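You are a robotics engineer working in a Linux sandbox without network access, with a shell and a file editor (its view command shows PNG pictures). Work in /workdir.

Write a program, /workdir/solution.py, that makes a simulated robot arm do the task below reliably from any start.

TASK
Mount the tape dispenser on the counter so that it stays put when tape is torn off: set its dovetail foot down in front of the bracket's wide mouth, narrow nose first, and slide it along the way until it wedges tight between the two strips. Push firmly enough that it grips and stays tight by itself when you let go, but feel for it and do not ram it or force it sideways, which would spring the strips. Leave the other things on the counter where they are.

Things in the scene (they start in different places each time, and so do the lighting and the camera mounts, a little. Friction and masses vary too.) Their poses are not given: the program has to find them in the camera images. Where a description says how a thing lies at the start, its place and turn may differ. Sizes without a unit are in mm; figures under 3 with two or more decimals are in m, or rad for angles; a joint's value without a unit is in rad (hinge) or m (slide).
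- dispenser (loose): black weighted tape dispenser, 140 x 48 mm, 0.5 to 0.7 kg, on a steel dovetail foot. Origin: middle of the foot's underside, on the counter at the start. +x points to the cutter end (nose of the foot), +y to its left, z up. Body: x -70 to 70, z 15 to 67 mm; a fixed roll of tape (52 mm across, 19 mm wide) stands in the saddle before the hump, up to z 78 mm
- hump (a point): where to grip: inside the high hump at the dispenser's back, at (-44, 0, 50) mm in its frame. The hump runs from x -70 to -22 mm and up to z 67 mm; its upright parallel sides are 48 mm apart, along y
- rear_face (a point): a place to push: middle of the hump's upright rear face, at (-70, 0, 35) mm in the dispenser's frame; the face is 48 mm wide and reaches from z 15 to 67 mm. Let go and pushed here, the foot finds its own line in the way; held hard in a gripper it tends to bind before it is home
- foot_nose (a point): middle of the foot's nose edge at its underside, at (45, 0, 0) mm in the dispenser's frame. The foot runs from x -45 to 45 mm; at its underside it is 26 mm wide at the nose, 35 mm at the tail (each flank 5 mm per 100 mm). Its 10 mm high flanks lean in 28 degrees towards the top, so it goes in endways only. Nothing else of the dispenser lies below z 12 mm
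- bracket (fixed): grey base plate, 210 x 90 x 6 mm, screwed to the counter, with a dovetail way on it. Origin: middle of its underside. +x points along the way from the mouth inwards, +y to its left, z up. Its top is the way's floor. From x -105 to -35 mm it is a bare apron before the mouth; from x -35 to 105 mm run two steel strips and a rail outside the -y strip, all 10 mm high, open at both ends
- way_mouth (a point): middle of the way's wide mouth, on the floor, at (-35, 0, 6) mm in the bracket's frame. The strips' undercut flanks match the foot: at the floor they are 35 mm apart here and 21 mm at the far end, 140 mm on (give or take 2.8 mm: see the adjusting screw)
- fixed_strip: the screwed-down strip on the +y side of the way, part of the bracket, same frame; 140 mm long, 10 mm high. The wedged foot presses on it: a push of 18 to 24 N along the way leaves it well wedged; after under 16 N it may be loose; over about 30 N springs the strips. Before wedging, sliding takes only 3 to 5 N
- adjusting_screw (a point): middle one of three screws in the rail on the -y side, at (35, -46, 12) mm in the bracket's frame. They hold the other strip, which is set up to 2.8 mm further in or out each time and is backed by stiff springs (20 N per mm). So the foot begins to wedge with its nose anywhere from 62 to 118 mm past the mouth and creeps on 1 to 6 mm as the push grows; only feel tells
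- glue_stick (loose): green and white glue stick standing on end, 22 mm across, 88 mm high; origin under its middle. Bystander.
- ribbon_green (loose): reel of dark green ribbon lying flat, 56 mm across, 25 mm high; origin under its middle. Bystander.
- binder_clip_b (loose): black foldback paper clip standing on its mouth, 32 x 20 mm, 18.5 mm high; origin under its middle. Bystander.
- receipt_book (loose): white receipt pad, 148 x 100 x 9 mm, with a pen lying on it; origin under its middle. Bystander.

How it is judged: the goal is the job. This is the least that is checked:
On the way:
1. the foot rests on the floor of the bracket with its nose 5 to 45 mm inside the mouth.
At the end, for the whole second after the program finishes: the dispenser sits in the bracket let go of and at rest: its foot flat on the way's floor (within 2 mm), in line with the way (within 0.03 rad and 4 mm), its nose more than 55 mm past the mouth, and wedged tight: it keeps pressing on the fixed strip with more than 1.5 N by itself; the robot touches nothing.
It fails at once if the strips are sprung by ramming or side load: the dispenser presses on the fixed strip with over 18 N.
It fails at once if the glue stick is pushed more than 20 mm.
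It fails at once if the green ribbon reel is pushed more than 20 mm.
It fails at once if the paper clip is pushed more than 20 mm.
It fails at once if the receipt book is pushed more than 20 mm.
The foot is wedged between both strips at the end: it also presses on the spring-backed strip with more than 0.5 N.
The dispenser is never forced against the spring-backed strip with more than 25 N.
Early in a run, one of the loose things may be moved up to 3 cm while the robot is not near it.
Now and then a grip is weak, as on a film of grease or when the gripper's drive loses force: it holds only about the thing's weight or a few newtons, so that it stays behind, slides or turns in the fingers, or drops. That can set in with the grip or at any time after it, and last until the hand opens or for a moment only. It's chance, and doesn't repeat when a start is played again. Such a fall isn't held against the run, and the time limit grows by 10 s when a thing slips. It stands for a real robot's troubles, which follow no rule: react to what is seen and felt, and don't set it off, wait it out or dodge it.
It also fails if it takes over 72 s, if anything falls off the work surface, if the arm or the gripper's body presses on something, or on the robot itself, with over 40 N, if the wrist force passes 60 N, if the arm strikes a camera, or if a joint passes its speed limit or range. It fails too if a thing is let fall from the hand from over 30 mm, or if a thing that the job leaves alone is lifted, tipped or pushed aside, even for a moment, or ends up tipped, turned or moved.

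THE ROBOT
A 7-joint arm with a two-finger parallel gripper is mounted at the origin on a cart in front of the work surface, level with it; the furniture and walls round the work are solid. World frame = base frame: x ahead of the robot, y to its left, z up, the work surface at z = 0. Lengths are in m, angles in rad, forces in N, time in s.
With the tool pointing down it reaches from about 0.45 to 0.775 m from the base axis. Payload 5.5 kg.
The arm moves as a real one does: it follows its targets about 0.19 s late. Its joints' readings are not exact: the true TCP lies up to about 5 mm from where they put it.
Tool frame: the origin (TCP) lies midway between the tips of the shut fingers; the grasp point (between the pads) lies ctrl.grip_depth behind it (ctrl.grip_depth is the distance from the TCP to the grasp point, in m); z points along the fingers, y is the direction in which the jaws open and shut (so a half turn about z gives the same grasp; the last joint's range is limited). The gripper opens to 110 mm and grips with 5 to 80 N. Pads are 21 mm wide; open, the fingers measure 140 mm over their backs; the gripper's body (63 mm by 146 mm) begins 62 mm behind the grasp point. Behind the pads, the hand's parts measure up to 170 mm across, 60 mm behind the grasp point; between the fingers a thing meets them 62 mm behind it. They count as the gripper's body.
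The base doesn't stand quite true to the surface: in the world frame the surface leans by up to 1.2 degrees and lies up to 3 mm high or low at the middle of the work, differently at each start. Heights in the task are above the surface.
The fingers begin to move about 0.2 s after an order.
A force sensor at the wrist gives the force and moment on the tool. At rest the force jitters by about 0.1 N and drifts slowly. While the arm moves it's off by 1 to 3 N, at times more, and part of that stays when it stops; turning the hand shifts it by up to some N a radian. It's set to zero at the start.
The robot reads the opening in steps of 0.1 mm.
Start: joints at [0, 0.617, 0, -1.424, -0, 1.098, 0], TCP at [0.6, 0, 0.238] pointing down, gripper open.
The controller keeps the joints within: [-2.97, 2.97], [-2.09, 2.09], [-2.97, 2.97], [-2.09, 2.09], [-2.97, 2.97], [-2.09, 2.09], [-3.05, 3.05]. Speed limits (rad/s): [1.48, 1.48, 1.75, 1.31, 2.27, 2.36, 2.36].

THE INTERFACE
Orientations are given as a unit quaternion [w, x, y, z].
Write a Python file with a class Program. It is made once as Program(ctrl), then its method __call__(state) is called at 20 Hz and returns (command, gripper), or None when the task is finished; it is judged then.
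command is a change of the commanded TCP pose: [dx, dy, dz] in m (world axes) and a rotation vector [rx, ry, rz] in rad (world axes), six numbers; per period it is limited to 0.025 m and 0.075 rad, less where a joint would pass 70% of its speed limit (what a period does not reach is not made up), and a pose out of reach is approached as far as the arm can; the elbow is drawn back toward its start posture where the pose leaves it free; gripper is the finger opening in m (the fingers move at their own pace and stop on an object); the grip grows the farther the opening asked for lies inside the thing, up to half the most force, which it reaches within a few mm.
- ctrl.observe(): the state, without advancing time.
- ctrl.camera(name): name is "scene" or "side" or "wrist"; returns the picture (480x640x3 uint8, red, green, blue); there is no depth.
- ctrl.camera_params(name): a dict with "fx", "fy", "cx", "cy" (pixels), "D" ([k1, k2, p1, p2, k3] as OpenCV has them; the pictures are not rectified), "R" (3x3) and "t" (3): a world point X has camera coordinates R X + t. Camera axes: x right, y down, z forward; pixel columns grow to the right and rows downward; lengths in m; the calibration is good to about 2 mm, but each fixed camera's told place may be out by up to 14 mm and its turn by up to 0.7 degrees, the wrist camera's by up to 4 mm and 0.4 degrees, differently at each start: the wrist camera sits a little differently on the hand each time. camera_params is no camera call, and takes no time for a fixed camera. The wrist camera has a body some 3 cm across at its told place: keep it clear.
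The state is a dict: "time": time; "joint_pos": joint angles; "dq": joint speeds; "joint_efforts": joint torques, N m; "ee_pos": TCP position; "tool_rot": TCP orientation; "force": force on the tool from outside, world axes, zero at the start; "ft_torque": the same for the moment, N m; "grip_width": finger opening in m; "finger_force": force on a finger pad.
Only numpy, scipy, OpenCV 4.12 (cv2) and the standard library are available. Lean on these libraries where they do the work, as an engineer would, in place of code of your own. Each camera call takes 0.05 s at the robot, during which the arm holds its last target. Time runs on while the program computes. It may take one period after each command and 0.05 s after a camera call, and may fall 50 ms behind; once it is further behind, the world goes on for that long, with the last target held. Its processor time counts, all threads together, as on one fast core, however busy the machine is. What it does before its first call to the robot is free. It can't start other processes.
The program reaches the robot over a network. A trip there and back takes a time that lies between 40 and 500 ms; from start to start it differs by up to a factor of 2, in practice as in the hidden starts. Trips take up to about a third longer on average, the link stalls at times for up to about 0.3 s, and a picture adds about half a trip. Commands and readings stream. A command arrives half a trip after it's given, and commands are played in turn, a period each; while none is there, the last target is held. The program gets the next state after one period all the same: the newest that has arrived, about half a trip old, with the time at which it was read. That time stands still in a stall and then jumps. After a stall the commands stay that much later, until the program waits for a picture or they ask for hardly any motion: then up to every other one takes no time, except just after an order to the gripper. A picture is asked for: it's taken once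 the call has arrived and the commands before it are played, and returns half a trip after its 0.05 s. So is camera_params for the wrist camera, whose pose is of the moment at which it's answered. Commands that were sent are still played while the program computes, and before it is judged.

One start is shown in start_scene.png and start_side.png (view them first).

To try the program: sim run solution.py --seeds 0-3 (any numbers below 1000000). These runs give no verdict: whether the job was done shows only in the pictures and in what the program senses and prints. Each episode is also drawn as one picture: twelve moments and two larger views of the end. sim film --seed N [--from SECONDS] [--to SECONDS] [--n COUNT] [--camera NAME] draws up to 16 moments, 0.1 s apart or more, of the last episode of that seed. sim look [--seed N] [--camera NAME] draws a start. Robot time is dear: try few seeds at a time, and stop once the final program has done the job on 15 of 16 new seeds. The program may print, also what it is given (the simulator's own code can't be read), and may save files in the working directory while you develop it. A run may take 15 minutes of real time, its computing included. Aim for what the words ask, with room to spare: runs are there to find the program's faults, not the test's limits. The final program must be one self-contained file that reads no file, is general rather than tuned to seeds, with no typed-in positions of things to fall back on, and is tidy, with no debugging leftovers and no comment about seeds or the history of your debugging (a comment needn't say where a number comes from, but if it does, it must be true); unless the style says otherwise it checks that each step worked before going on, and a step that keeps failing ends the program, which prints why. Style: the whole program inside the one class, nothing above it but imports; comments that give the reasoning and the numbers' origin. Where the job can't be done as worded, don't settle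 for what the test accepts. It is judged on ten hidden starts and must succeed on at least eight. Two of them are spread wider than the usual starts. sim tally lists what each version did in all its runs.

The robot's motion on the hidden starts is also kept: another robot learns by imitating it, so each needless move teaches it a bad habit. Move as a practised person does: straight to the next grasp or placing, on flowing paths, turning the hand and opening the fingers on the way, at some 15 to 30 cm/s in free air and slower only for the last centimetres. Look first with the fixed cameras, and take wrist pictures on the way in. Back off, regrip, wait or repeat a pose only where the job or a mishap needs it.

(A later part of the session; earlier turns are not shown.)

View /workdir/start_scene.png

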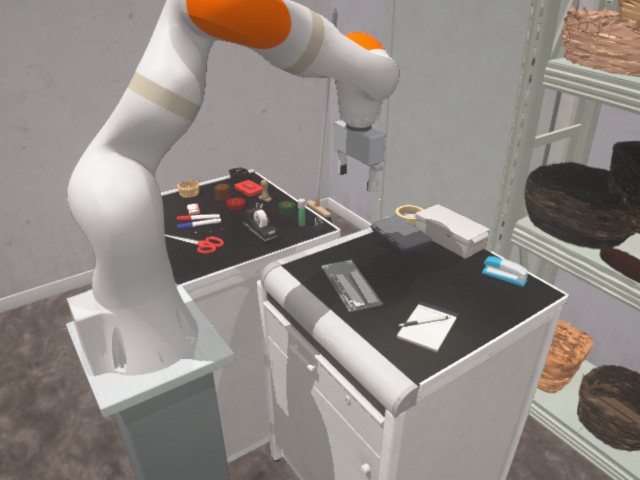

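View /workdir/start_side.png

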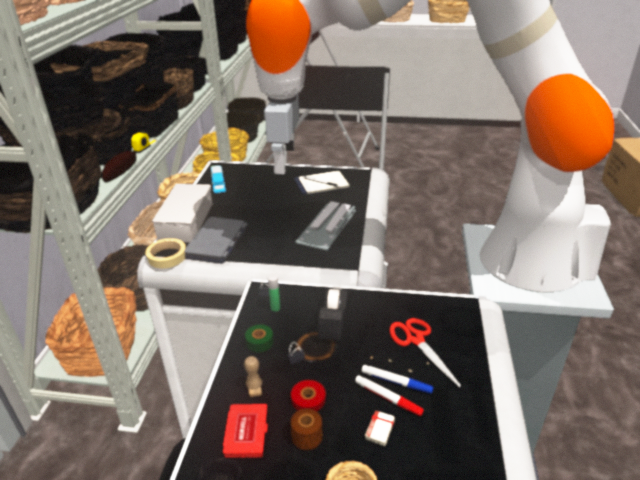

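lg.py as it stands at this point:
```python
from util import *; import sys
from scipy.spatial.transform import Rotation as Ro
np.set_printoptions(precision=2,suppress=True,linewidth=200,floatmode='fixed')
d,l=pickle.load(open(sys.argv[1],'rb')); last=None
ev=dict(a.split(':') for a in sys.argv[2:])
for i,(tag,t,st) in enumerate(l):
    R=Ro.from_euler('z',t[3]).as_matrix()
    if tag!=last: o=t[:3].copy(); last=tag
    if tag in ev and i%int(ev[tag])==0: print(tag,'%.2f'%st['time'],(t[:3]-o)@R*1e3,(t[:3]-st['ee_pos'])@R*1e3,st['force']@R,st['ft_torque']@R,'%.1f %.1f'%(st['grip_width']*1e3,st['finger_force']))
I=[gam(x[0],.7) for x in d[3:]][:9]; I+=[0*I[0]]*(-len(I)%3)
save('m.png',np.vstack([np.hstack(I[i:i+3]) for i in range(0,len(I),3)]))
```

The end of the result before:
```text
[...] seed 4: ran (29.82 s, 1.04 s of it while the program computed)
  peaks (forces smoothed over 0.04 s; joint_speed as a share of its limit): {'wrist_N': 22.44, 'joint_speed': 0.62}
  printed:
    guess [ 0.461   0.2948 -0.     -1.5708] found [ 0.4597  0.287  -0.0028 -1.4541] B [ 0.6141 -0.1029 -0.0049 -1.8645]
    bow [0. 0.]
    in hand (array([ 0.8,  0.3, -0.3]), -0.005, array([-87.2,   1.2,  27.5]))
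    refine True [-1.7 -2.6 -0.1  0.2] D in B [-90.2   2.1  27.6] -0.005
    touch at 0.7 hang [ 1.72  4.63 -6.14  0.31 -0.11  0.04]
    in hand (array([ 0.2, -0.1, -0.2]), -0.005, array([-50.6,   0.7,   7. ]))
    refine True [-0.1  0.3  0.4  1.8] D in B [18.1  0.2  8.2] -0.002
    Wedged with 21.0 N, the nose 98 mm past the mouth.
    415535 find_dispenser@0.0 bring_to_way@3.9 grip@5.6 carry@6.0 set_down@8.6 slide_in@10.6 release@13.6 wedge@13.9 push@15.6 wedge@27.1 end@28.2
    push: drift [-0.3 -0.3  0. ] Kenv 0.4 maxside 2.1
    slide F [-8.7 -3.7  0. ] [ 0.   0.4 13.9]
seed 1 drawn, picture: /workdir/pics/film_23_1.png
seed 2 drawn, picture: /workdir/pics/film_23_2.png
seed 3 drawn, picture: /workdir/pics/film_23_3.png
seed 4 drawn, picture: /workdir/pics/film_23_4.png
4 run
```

```bash
cd /workdir; python3 lg.py data/r410276.pkl set_down:3 slide_in:3 push:8; echo; python3 lg.py data/r411445.pkl grip:3 carry:2 put_down:4 set_down:3 slide_in:4
```

View /workdir/m.png

View /workdir/pics/film_23_2.png

```text
set_down 9.12 [ 1.45  1.70 -4.02] [ 1.76  2.19 -4.40] [ 1.75  0.09 -6.20] [ 0.01  0.16 -0.00] 47.3 39.9
set_down 9.28 [  2.10   2.47 -11.20] [  2.37   3.00 -11.52] [ 1.67 -0.13 -5.85] [0.01 0.18 0.00] 47.3 39.9
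set_down 9.43 [  2.10   2.47 -11.87] [  1.69   2.11 -10.55] [ 1.83 -0.38 -5.31] [0.02 0.16 0.00] 47.3 39.9
set_down 9.58 [  2.10   2.47 -11.87] [ 0.54  0.72 -5.11] [ 2.21  0.06 -5.82] [ 0.04  0.15 -0.00] 47.3 39.9
set_down 9.73 [  2.10   2.47 -11.87] [ 0.12  0.31 -1.20] [ 2.15  0.14 -6.23] [0.03 0.16 0.00] 47.3 39.9
set_down 9.88 [  2.10   2.47 -12.71] [ 0.05  0.23 -0.95] [ 2.05  0.08 -5.89] [0.03 0.16 0.00] 47.3 39.9
set_down 10.03 [  2.10   2.47 -13.02] [-0.01  0.18 -1.07] [ 1.79  0.02 -6.06] [ 0.03  0.17 -0.00] 47.3 39.9
set_down 10.18 [  2.10   2.47 -13.28] [ 0.03  0.16 -1.07] [ 1.89 -0.04 -5.75] [0.03 0.16 0.00] 47.3 39.9
set_down 10.32 [  2.10   2.47 -13.81] [-0.01  0.16 -1.07] [ 2.11 -0.07 -6.09] [0.03 0.16 0.01] 47.3 39.9
set_down 10.48 [  2.10   2.47 -14.20] [ 0.03  0.18 -1.07] [ 1.96 -0.23 -6.05] [ 0.02  0.16 -0.00] 47.3 39.9
set_down 10.63 [  2.10   2.47 -14.56] [-0.01  0.19 -1.07] [ 1.83 -0.21 -6.02] [0.02 0.16 0.00] 47.3 39.9
set_down 10.78 [  2.10   2.47 -15.02] [ 0.00  0.15 -1.07] [ 1.84 -0.12 -5.88] [ 0.02  0.16 -0.00] 47.3 39.9
slide_in 10.93 [ 1.41 -0.01  0.46] [ 3.04  0.12 -0.07] [-1.07 -2.08  3.86] [-0.42  0.60 -0.05] 47.3 39.9
slide_in 11.08 [ 1.68 -0.11  1.06] [ 3.49 -0.00  0.75] [-4.36 -4.46 14.95] [-0.98  1.03 -0.13] 47.3 39.9
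slide_in 11.22 [ 1.90 -0.35  1.71] [ 3.37 -0.20  1.38] [-15.96  -6.83  25.67] [-1.48  3.41 -0.21] 47.3 39.8
slide_in 11.38 [ 3.42 -0.37  1.38] [ 2.85 -0.47  0.75] [-2.48  0.35  1.11] [0.13 0.95 0.04] 47.3 39.9
slide_in 11.53 [ 4.72 -0.37  0.84] [ 3.20 -0.10 -0.06] [ 1.81 -0.12 -6.34] [0.02 0.16 0.00] 47.3 39.9
slide_in 11.67 [ 5.29 -0.37  0.91] [ 3.30  0.08 -0.42] [ 1.68  0.00 -6.19] [ 0.02  0.18 -0.00] 47.3 39.9
slide_in 11.82 [ 6.32 -0.37  0.95] [ 3.12  0.12 -0.23] [ 1.90 -0.18 -6.51] [0.01 0.16 0.00] 47.3 39.9
slide_in 11.98 [ 7.64 -0.38  0.71] [ 3.11  0.14 -0.09] [ 1.60  0.26 -6.37] [ 0.03  0.16 -0.01] 47.3 39.9
slide_in 12.12 [ 8.50 -0.38  0.58] [ 3.20  0.18 -0.24] [ 1.69  0.08 -6.19] [0.02 0.17 0.00] 47.3 39.9
slide_in 12.28 [ 9.51 -0.38  0.55] [ 3.14  0.14 -0.23] [ 1.73  0.02 -5.86] [0.03 0.17 0.00] 47.3 39.9
slide_in 12.43 [10.53 -0.38  0.57] [ 3.13  0.11 -0.07] [-1.01 -0.36 -1.53] [-0.03  0.71  0.01] 47.3 39.9
slide_in 12.58 [11.36 -0.38  0.74] [3.18 0.04 0.14] [-3.13 -0.49  1.44] [-0.06  1.07  0.02] 47.3 39.9
slide_in 12.73 [12.30 -0.38  0.89] [3.18 0.00 0.29] [-4.00 -0.56  3.08] [-0.07  1.26  0.02] 47.3 39.9
slide_in 12.85 [13.17 -0.39  0.87] [ 3.25 -0.03  0.25] [-2.26 -0.11  0.50] [0.06 0.96 0.03] 47.3 39.9
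slide_in 12.99 [17.67 -0.39  0.67] [6.70 0.04 0.00] [ 0.33  0.28 -4.04] [0.08 0.43 0.02] 47.3 39.9
slide_in 13.18 [21.37 -0.40  0.52] [ 9.15  0.15 -0.20] [ 1.68  0.02 -6.13] [0.02 0.17 0.00] 47.3 39.9
slide_in 13.33 [23.19 -0.41  0.49] [ 9.22  0.13 -0.22] [ 1.32 -0.24 -5.55] [0.03 0.24 0.00] 47.3 39.9
slide_in 13.47 [26.13 -0.41  0.58] [ 8.80  0.04 -0.06] [-1.03  0.10 -1.15] [0.02 0.76 0.02] 47.3 39.9
slide_in 13.63 [29.50 -0.42  0.74] [ 8.98 -0.02  0.16] [-3.29 -0.12  2.11] [0.01 1.17 0.03] 47.3 39.9
slide_in 13.77 [31.85 -0.42  0.86] [ 9.22 -0.08  0.28] [-3.21 -0.56  2.87] [0.04 1.20 0.03] 47.3 39.9
slide_in 13.93 [34.83 -0.43  0.74] [9.01 0.01 0.17] [-1.00  0.13 -1.90] [0.07 0.71 0.02] 47.3 39.9
slide_in 14.08 [36.50 -0.43  0.52] [ 7.34  0.15 -0.08] [ 1.36 -0.46 -5.67] [0.03 0.21 0.00] 47.3 39.9
push 16.76 [0.00 0.00 0.00] [1.48 0.02 0.00] [ 2.07 -0.07 -0.01] [-0.00  0.19  0.00] 1.8 0.0
push 17.16 [ 8.38 -0.00  0.00] [ 9.84 -0.00 -0.01] [ 2.11 -0.13  0.08] [0.00 0.19 0.01] 0.4 0.0
push 17.56 [14.09 -0.00  0.00] [8.59 0.03 0.01] [ 1.98 -0.24 -0.08] [0.00 0.18 0.00] 0.4 0.0
push 17.94 [19.19 -0.00  0.00] [9.51 0.03 0.01] [ 1.49  0.03 -0.05] [ 0.01  0.20 -0.00] 0.4 0.0
push 18.33 [25.90 -0.00  0.00] [9.37 0.00 0.04] [-1.64  0.26 -0.28] [0.01 0.85 0.01] 0.4 1.4
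push 18.76 [31.15 -0.00  0.00] [9.15 0.01 0.05] [-1.55 -0.09 -1.05] [0.01 0.85 0.01] 0.4 1.3
push 19.15 [37.09 -0.00  0.00] [9.40 0.01 0.04] [-1.37  0.15 -1.36] [0.01 0.83 0.01] 0.4 1.2
push 19.54 [39.01 -0.00  0.00] [5.26 0.00 0.03] [-1.09  0.40 -1.08] [0.00 0.82 0.00] 0.4 1.2
push 19.96 [41.38 -0.00  0.00] [2.99 0.03 0.04] [-1.27 -0.05 -0.79] [0.01 0.83 0.01] 0.4 1.2
push 20.34 [43.56 -0.00  0.00] [3.01 0.01 0.05] [-1.27 -0.26 -1.06] [0.00 0.82 0.01] 0.4 1.2
push 20.76 [45.98 -0.00  0.00] [ 3.03 -0.01  0.03] [-1.11 -0.18 -1.10] [0.01 0.83 0.01] 0.4 1.2
push 21.16 [48.45 -0.00  0.00] [2.98 0.05 0.07] [-1.28  0.12 -1.10] [0.00 0.83 0.00] 0.4 1.2
push 21.56 [50.88 -0.00  0.00] [2.99 0.04 0.05] [-1.34 -0.02 -0.98] [0.01 0.82 0.01] 0.4 1.2
push 21.95 [53.23 -0.00  0.00] [ 3.04 -0.01  0.02] [-1.31 -0.05 -0.85] [-0.01  0.85  0.00] 0.4 1.3
push 22.32 [55.50 -0.00  0.00] [3.05 0.05 0.05] [-2.30 -0.45 -0.70] [-0.09  0.98 -0.01] 0.4 1.6
push 22.75 [57.89 -0.00  0.00] [3.00 0.08 0.05] [-2.64 -0.48 -0.63] [-0.15  1.07 -0.03] 0.4 1.9
push 23.14 [60.15 -0.00  0.00] [2.98 0.11 0.05] [-2.95 -0.86 -0.42] [-0.21  1.15 -0.05] 0.4 2.1
push 23.54 [62.37 -0.00  0.00] [2.98 0.18 0.09] [-3.51 -1.13 -0.37] [-0.27  1.23 -0.05] 0.4 2.4
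push 23.94 [64.53 -0.05  0.00] [2.88 0.10 0.08] [-4.40 -1.57  0.30] [-0.35  1.34 -0.07] 0.4 2.8
push 24.33 [66.60 -0.16  0.00] [2.93 0.07 0.08] [-4.81 -1.98  0.27] [-0.40  1.41 -0.08] 0.4 3.0
push 24.75 [68.75 -0.29  0.00] [2.90 0.04 0.10] [-4.44 -1.91  0.33] [-0.41  1.40 -0.08] 0.4 2.9
push 25.14 [70.82 -0.43  0.00] [2.86 0.05 0.11] [-4.88 -2.10  0.33] [-0.42  1.46 -0.08] 0.4 3.1
push 25.56 [72.93 -0.59  0.00] [ 2.84 -0.01  0.08] [-5.34 -2.05  0.23] [-0.46  1.56 -0.08] 0.4 3.3
push 25.96 [74.89 -0.77  0.00] [2.77 0.06 0.14] [-6.41 -2.39  0.05] [-0.49  1.83 -0.08] 0.4 4.0
push 26.34 [76.38 -0.98  0.00] [ 2.61 -0.02  0.15] [-10.71  -2.48   0.69] [-0.53  2.61 -0.08] 0.4 6.0
push 26.76 [77.61 -1.18  0.00] [ 2.37 -0.05  0.16] [-14.76  -2.09   0.84] [-0.44  3.41 -0.05] 0.4 7.9
push 27.16 [78.55 -1.29  0.00] [2.27 0.00 0.20] [-17.36  -1.67   1.02] [-0.32  3.96 -0.03] 0.4 9.2
push 27.52 [78.65 -1.30  0.00] [1.63 0.02 0.18] [-19.84  -1.50   0.88] [-0.27  4.43 -0.02] 0.4 10.4

grip 5.74 [0.00 0.00 0.00] [ -0.33   0.01 -15.81] [ 1.54 -1.74 -0.23] [ 0.03  0.02 -0.03] 66.0 0.0
grip 5.91 [0.00 0.00 0.00] [-0.16 -0.03 -4.48] [ 1.86 -2.09 -0.44] [ 0.03  0.01 -0.02] 66.0 0.0
grip 6.03 [0.00 0.00 0.00] [-0.11  0.02 -1.36] [ 1.30 -2.40 -0.16] [ 0.02  0.01 -0.02] 66.0 0.0
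grip 6.19 [0.00 0.00 0.00] [-0.06 -0.01 -0.25] [ 1.38 -2.44  0.10] [ 0.02  0.01 -0.02] 51.8 0.0
carry 6.38 [-0.00 -0.00  2.41] [-0.03 -0.03  3.15] [ 2.52 -3.35  5.67] [-0.22 -0.21 -0.04] 47.3 39.8
carry 6.49 [-0.00  0.00  8.29] [ 0.04 -0.08  9.06] [ 1.66 -2.12  3.45] [ 0.10 -0.04  0.06] 47.3 40.0
carry 6.58 [ 0.00  0.00 14.17] [ 0.04 -0.09 14.93] [ 1.60 -2.04  2.80] [ 0.10 -0.02  0.07] 47.3 40.0
carry 6.68 [-0.00 -0.00 20.14] [-0.08 -0.03 20.36] [ 1.80 -1.65 -5.63] [0.20 0.01 0.04] 47.3 40.0
carry 6.78 [-0.00  0.00 30.44] [-0.22  0.12 27.73] [ 2.00 -2.00 -5.57] [ 0.03 -0.04 -0.02] 47.3 40.0
carry 6.89 [ 0.15  0.17 37.33] [-0.07  0.25 29.38] [ 2.03 -2.09 -4.50] [ 0.03 -0.04 -0.02] 47.3 40.0
carry 6.98 [ 0.12  0.14 31.15] [-0.02  0.23 18.12] [ 1.67 -2.15 -5.38] [ 0.01  0.14 -0.03] 47.3 40.0
carry 7.08 [ 0.06  0.07 20.21] [-0.10  0.20  0.44] [ 1.26 -2.51 -7.04] [ 0.02  0.23 -0.03] 47.3 40.0
carry 7.17 [ 0.02  0.02 11.04] [ -0.10   0.04 -17.24] [ 1.18 -2.03 -4.14] [ 0.02  0.21 -0.03] 47.3 40.0
carry 7.28 [-0.00  0.00  7.95] [ -0.06  -0.22 -24.80] [ 1.60 -2.55 -3.58] [ 0.02  0.20 -0.03] 47.3 40.0
carry 7.39 [-0.00  0.00  7.95] [ -0.04  -0.22 -20.60] [ 1.41 -2.68 -4.80] [ 0.02  0.21 -0.02] 47.3 40.0
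carry 7.45 [-0.00  0.00  7.95] [ -0.07  -0.14 -16.04] [ 1.65 -2.11 -5.47] [ 0.03  0.21 -0.03] 47.3 40.0
carry 7.58 [-0.00  0.00  7.95] [-0.18  0.02 -5.94] [ 1.47 -2.00 -6.38] [ 0.02  0.22 -0.03] 47.3 40.0
put_down 7.67 [0.00 0.00 0.00] [ 0.16  0.01 -1.74] [-5.38 -3.22  6.72] [-0.30  0.87 -0.13] 47.3 40.0
put_down 7.85 [ 0.00  0.00 -1.69] [ 0.80 -0.08 -1.68] [-6.63 -3.43  7.53] [-0.21  1.15 -0.10] 47.3 40.0
put_down 8.09 [ 0.00  0.00 -1.83] [ 0.89 -0.16 -1.57] [-7.88 -3.84  9.15] [-0.33  1.33 -0.14] 47.3 40.0
put_down 8.28 [ 0.00  0.00 -2.76] [ 0.82 -0.17 -1.66] [-6.64 -3.00  7.87] [-0.11  1.14 -0.07] 47.3 40.0
put_down 8.47 [ 0.00  0.00 -3.16] [ 0.86 -0.16 -1.66] [-6.92 -2.54  7.90] [-0.09  1.15 -0.07] 47.3 40.0
put_down 8.68 [ 0.00  0.00 -3.84] [ 0.85 -0.17 -1.64] [-7.64 -2.85  8.09] [-0.13  1.31 -0.08] 47.3 40.0
put_down 8.88 [ 0.00  0.00 -4.28] [ 0.89 -0.25 -1.63] [-7.61 -2.86  8.21] [-0.15  1.32 -0.09] 47.3 40.0
put_down 9.09 [ 0.00  0.00 -5.07] [ 0.84 -0.21 -1.70] [-6.58 -2.50  7.34] [-0.06  1.11 -0.05] 47.3 40.0
put_down 9.29 [ 0.00  0.00 -5.64] [ 0.83 -0.17 -1.70] [-6.43 -2.35  7.27] [-0.02  1.08 -0.04] 47.3 40.0
put_down 9.47 [ 0.00  0.00 -6.21] [ 0.83 -0.17 -1.70] [-6.53 -2.58  7.32] [-0.04  1.08 -0.05] 47.3 40.0
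put_down 9.62 [ 0.00  0.00 -6.66] [ 0.80 -0.18 -1.72] [-6.38 -2.57  7.04] [-0.02  1.08 -0.04] 47.3 40.0
put_down 9.88 [ 0.00  0.00 -7.51] [ 0.81 -0.21 -1.72] [-6.44 -2.70  6.96] [-0.05  1.04 -0.05] 47.3 40.0
put_down 10.06 [ 0.00  0.00 -7.89] [ 0.78 -0.18 -1.69] [-6.31 -2.57  7.45] [-0.03  1.04 -0.05] 47.3 40.0
put_down 10.26 [ 0.00  0.00 -8.58] [ 0.80 -0.16 -1.72] [-6.02 -2.49  7.02] [-0.01  1.03 -0.04] 47.3 40.0
put_down 10.48 [ 0.00  0.00 -9.13] [ 0.82 -0.17 -1.74] [-6.41 -2.52  6.72] [-0.04  1.06 -0.06] 47.3 40.0
put_down 10.65 [ 0.00  0.00 -9.68] [ 0.78 -0.17 -1.71] [-6.45 -2.52  7.17] [-0.03  1.06 -0.04] 47.3 40.0
put_down 10.88 [ 0.00  0.00 -8.50] [ 0.97 -0.18  0.00] [-6.53 -3.96 14.12] [-0.28  1.12 -0.07] 47.3 40.0
grip 13.91 [0.00 0.00 0.00] [ -0.12  -0.07 -13.45] [ 1.34 -2.45 -0.26] [ 0.02  0.02 -0.03] 66.0 0.0
grip 14.06 [0.00 0.00 0.00] [-0.12 -0.01 -4.24] [ 1.55 -2.21 -0.50] [ 0.02  0.00 -0.03] 66.0 0.0
grip 14.18 [0.00 0.00 0.00] [-0.04  0.02 -1.18] [ 1.45 -2.17 -0.03] [ 0.03  0.01 -0.02] 66.0 0.0
grip 14.36 [0.00 0.00 0.00] [-0.05  0.00 -0.16] [ 1.45 -2.27  0.15] [ 0.03  0.01 -0.03] 49.1 0.0
carry 14.38 [0.00 0.00 0.00] [ 0.04 -0.06  0.68] [ 1.74 -2.84 -1.57] [-0.15  0.37 -0.10] 47.4 39.7
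carry 14.48 [-0.00  0.00  5.36] [ 0.01 -0.06  6.14] [ 1.66 -2.72  3.09] [-0.08 -0.00 -0.08] 47.4 39.7
carry 14.59 [-0.00  0.00 11.25] [ 0.02 -0.03 12.04] [ 1.75 -2.71  3.63] [-0.12 -0.03 -0.07] 47.4 39.7
carry 14.71 [-0.00  0.00 17.14] [-0.04  0.01 17.74] [ 1.26 -2.10 -5.07] [ 0.06  0.08 -0.01] 47.4 39.8
carry 14.80 [-0.00  0.00 24.53] [-0.22  0.08 23.38] [ 1.61 -2.71 -6.62] [ 0.01  0.23 -0.03] 47.4 39.8
carry 14.89 [ 0.17  0.21 38.24] [-0.01  0.32 33.29] [ 1.15 -2.38 -6.31] [ 0.01  0.23 -0.03] 47.4 39.8
carry 15.00 [12.18 14.76 41.71] [12.03 14.82 31.00] [ 1.61 -2.76 -6.02] [ 0.02  0.22 -0.02] 47.4 39.8
carry 15.10 [29.47 34.83 41.15] [29.26 34.93 24.48] [ -0.02  -2.84 -10.16] [ 0.10  0.78 -0.02] 47.3 40.0
carry 15.19 [47.93 55.18 40.57] [47.73 55.18 16.02] [ 0.00 -3.59 -7.16] [-0.05  0.26 -0.03] 47.3 40.0
carry 15.31 [66.91 75.07 39.98] [62.70 70.23  4.80] [-0.94 -5.50 -3.42] [-0.21  0.43 -0.04] 47.3 40.0
carry 15.41 [86.41 94.47 39.40] [70.90 77.09  0.31] [ 0.01 -3.87 -4.46] [-0.11  0.33 -0.03] 47.3 40.0
carry 15.49 [106.42 113.38  38.82] [77.56 82.06 -1.25] [ 0.73 -3.72 -4.92] [-0.02  0.27 -0.03] 47.3 40.0
carry 15.60 [126.93 131.78  38.23] [78.33 80.55 -1.94] [ 1.71 -3.11 -5.11] [ 0.02  0.24 -0.02] 47.3 40.0
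carry 15.70 [147.92 149.68  37.65] [79.84 79.92 -2.16] [ 0.58 -2.58 -4.77] [ 0.03  0.23 -0.03] 47.3 40.0
carry 15.79 [169.37 167.04  37.07] [82.58 80.59 -2.24] [ 0.63 -2.91 -4.72] [ 0.03  0.22 -0.02] 47.3 40.0
carry 15.89 [188.18 181.53  36.57] [80.82 77.04 -2.21] [ 0.59 -1.89 -5.35] [ 0.03  0.22 -0.03] 47.3 40.0
carry 16.01 [201.28 191.24  33.38] [69.93 65.55 -4.73] [ 1.82 -2.17 -5.97] [ 0.03  0.22 -0.03] 47.3 40.0
carry 16.09 [204.78 193.79  24.49] [ 56.58  52.63 -13.12] [-0.08 -3.11 -5.47] [ 0.04  0.21 -0.02] 47.3 40.0
carry 16.21 [204.94 193.91  21.13] [ 34.32  31.63 -15.81] [ 2.01 -1.24 -6.49] [ 0.11  0.13 -0.01] 47.3 40.0
carry 16.31 [204.94 193.91  21.13] [ 18.12  16.48 -14.60] [ 2.29 -0.45 -3.40] [ 0.19  0.05 -0.01] 47.3 40.0
carry 16.38 [204.94 193.91  21.13] [  9.47   8.53 -11.37] [ 3.63 -0.22 -4.47] [ 0.22  0.05 -0.01] 47.3 40.0
carry 16.50 [204.94 193.91  21.13] [ 2.76  2.80 -4.76] [ 2.38 -1.19 -6.84] [ 0.10  0.14 -0.01] 47.3 40.0
set_down 16.60 [0.00 0.00 0.00] [ 0.41  1.35 -2.13] [ 1.68 -2.20 -6.25] [ 0.05  0.19 -0.02] 47.3 40.0
set_down 17.16 [-2.63  1.33 -6.69] [-3.12  1.70 -7.00] [ 1.31 -2.46 -5.82] [ 0.02  0.23 -0.03] 47.3 40.0
set_down 17.32 [ -3.01   1.52 -12.09] [ -3.26   1.74 -12.05] [ 1.39 -2.63 -5.12] [ 0.00  0.19 -0.02] 47.3 40.0
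set_down 17.44 [ -3.01   1.52 -12.09] [-1.95  1.06 -9.44] [ 1.24 -2.48 -5.99] [ 0.02  0.22 -0.03] 47.3 40.0
set_down 17.59 [ -3.01   1.52 -12.09] [-0.59  0.43 -3.92] [ 0.90 -1.70 -6.15] [ 0.03  0.24 -0.02] 47.3 40.0
slide_in 17.72 [0.00 0.00 0.00] [ 1.39  0.26 -0.68] [-1.76 -4.13  2.16] [-0.43  0.29 -0.17] 47.3 40.0
slide_in 17.92 [ 1.60 -0.05  0.41] [3.44 0.03 0.54] [-3.49 -4.87  5.58] [-0.57  0.48 -0.22] 47.3 40.0
slide_in 18.10 [ 2.45 -0.09  0.45] [ 3.09 -0.11  0.31] [-4.20 -2.82  2.67] [-0.07  0.79 -0.06] 47.3 40.0
slide_in 18.28 [ 4.27 -0.10  0.47] [ 3.22 -0.10  0.10] [-2.09 -1.97 -0.51] [0.11 0.55 0.01] 47.3 40.0
slide_in 18.52 [ 5.54 -0.11  0.45] [ 3.08 -0.01  0.04] [-1.87 -2.27 -1.94] [ 0.06  0.49 -0.01] 47.3 40.0
slide_in 18.70 [ 7.09 -0.13  0.44] [3.15 0.00 0.02] [-1.00 -2.17 -1.94] [ 0.04  0.46 -0.02] 47.3 40.0
slide_in 18.91 [ 8.44 -0.14  0.43] [ 3.14 -0.00  0.01] [-1.43 -2.18 -2.27] [ 0.03  0.47 -0.01] 47.3 40.0
slide_in 18.97 [ 9.19 -0.14  0.43] [ 3.44 -0.01 -0.01] [-1.56 -2.39 -2.18] [ 0.03  0.47 -0.01] 47.3 40.0
slide_in 19.30 [11.06 -0.16  0.40] [ 3.27  0.01 -0.01] [-1.29 -2.29 -2.22] [ 0.03  0.46 -0.02] 47.3 40.0
slide_in 19.50 [11.93 -0.16  0.38] [ 3.31  0.01 -0.02] [-1.44 -2.16 -2.40] [ 0.03  0.48 -0.02] 47.3 40.0
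slide_in 19.71 [13.38 -0.17  0.35] [3.10 0.03 0.02] [-0.89 -2.40 -2.22] [ 0.03  0.46 -0.02] 47.3 40.0
slide_in 19.91 [19.38 -0.22  0.35] [ 8.01 -0.04 -0.02] [-1.18 -2.46 -2.34] [ 0.03  0.47 -0.02] 47.3 40.0
slide_in 20.10 [22.11 -0.24  0.32] [ 9.56 -0.02  0.02] [-1.60 -2.42 -2.30] [ 0.03  0.51 -0.02] 47.3 40.0
slide_in 20.30 [25.62 -0.27  0.30] [ 8.97 -0.03  0.01] [-0.87 -2.31 -2.45] [ 0.03  0.45 -0.02] 47.3 40.0
slide_in 20.51 [29.93 -0.31  0.24] [ 9.10 -0.03 -0.04] [-0.78 -2.58 -2.86] [ 0.03  0.42 -0.02] 47.3 40.0
slide_in 20.71 [33.05 -0.33  0.21] [ 9.08 -0.02 -0.03] [-1.32 -2.04 -3.01] [ 0.03  0.44 -0.02] 47.3 40.0
slide_in 20.91 [36.50 -0.36  0.18] [ 8.36 -0.04 -0.04] [-0.52 -2.52 -2.73] [ 0.03  0.41 -0.02] 47.3 40.0
slide_in 21.11 [36.50 -0.36  0.14] [ 5.00  0.00 -0.04] [-0.99 -2.45 -2.89] [ 0.03  0.41 -0.02] 47.3 40.0
```

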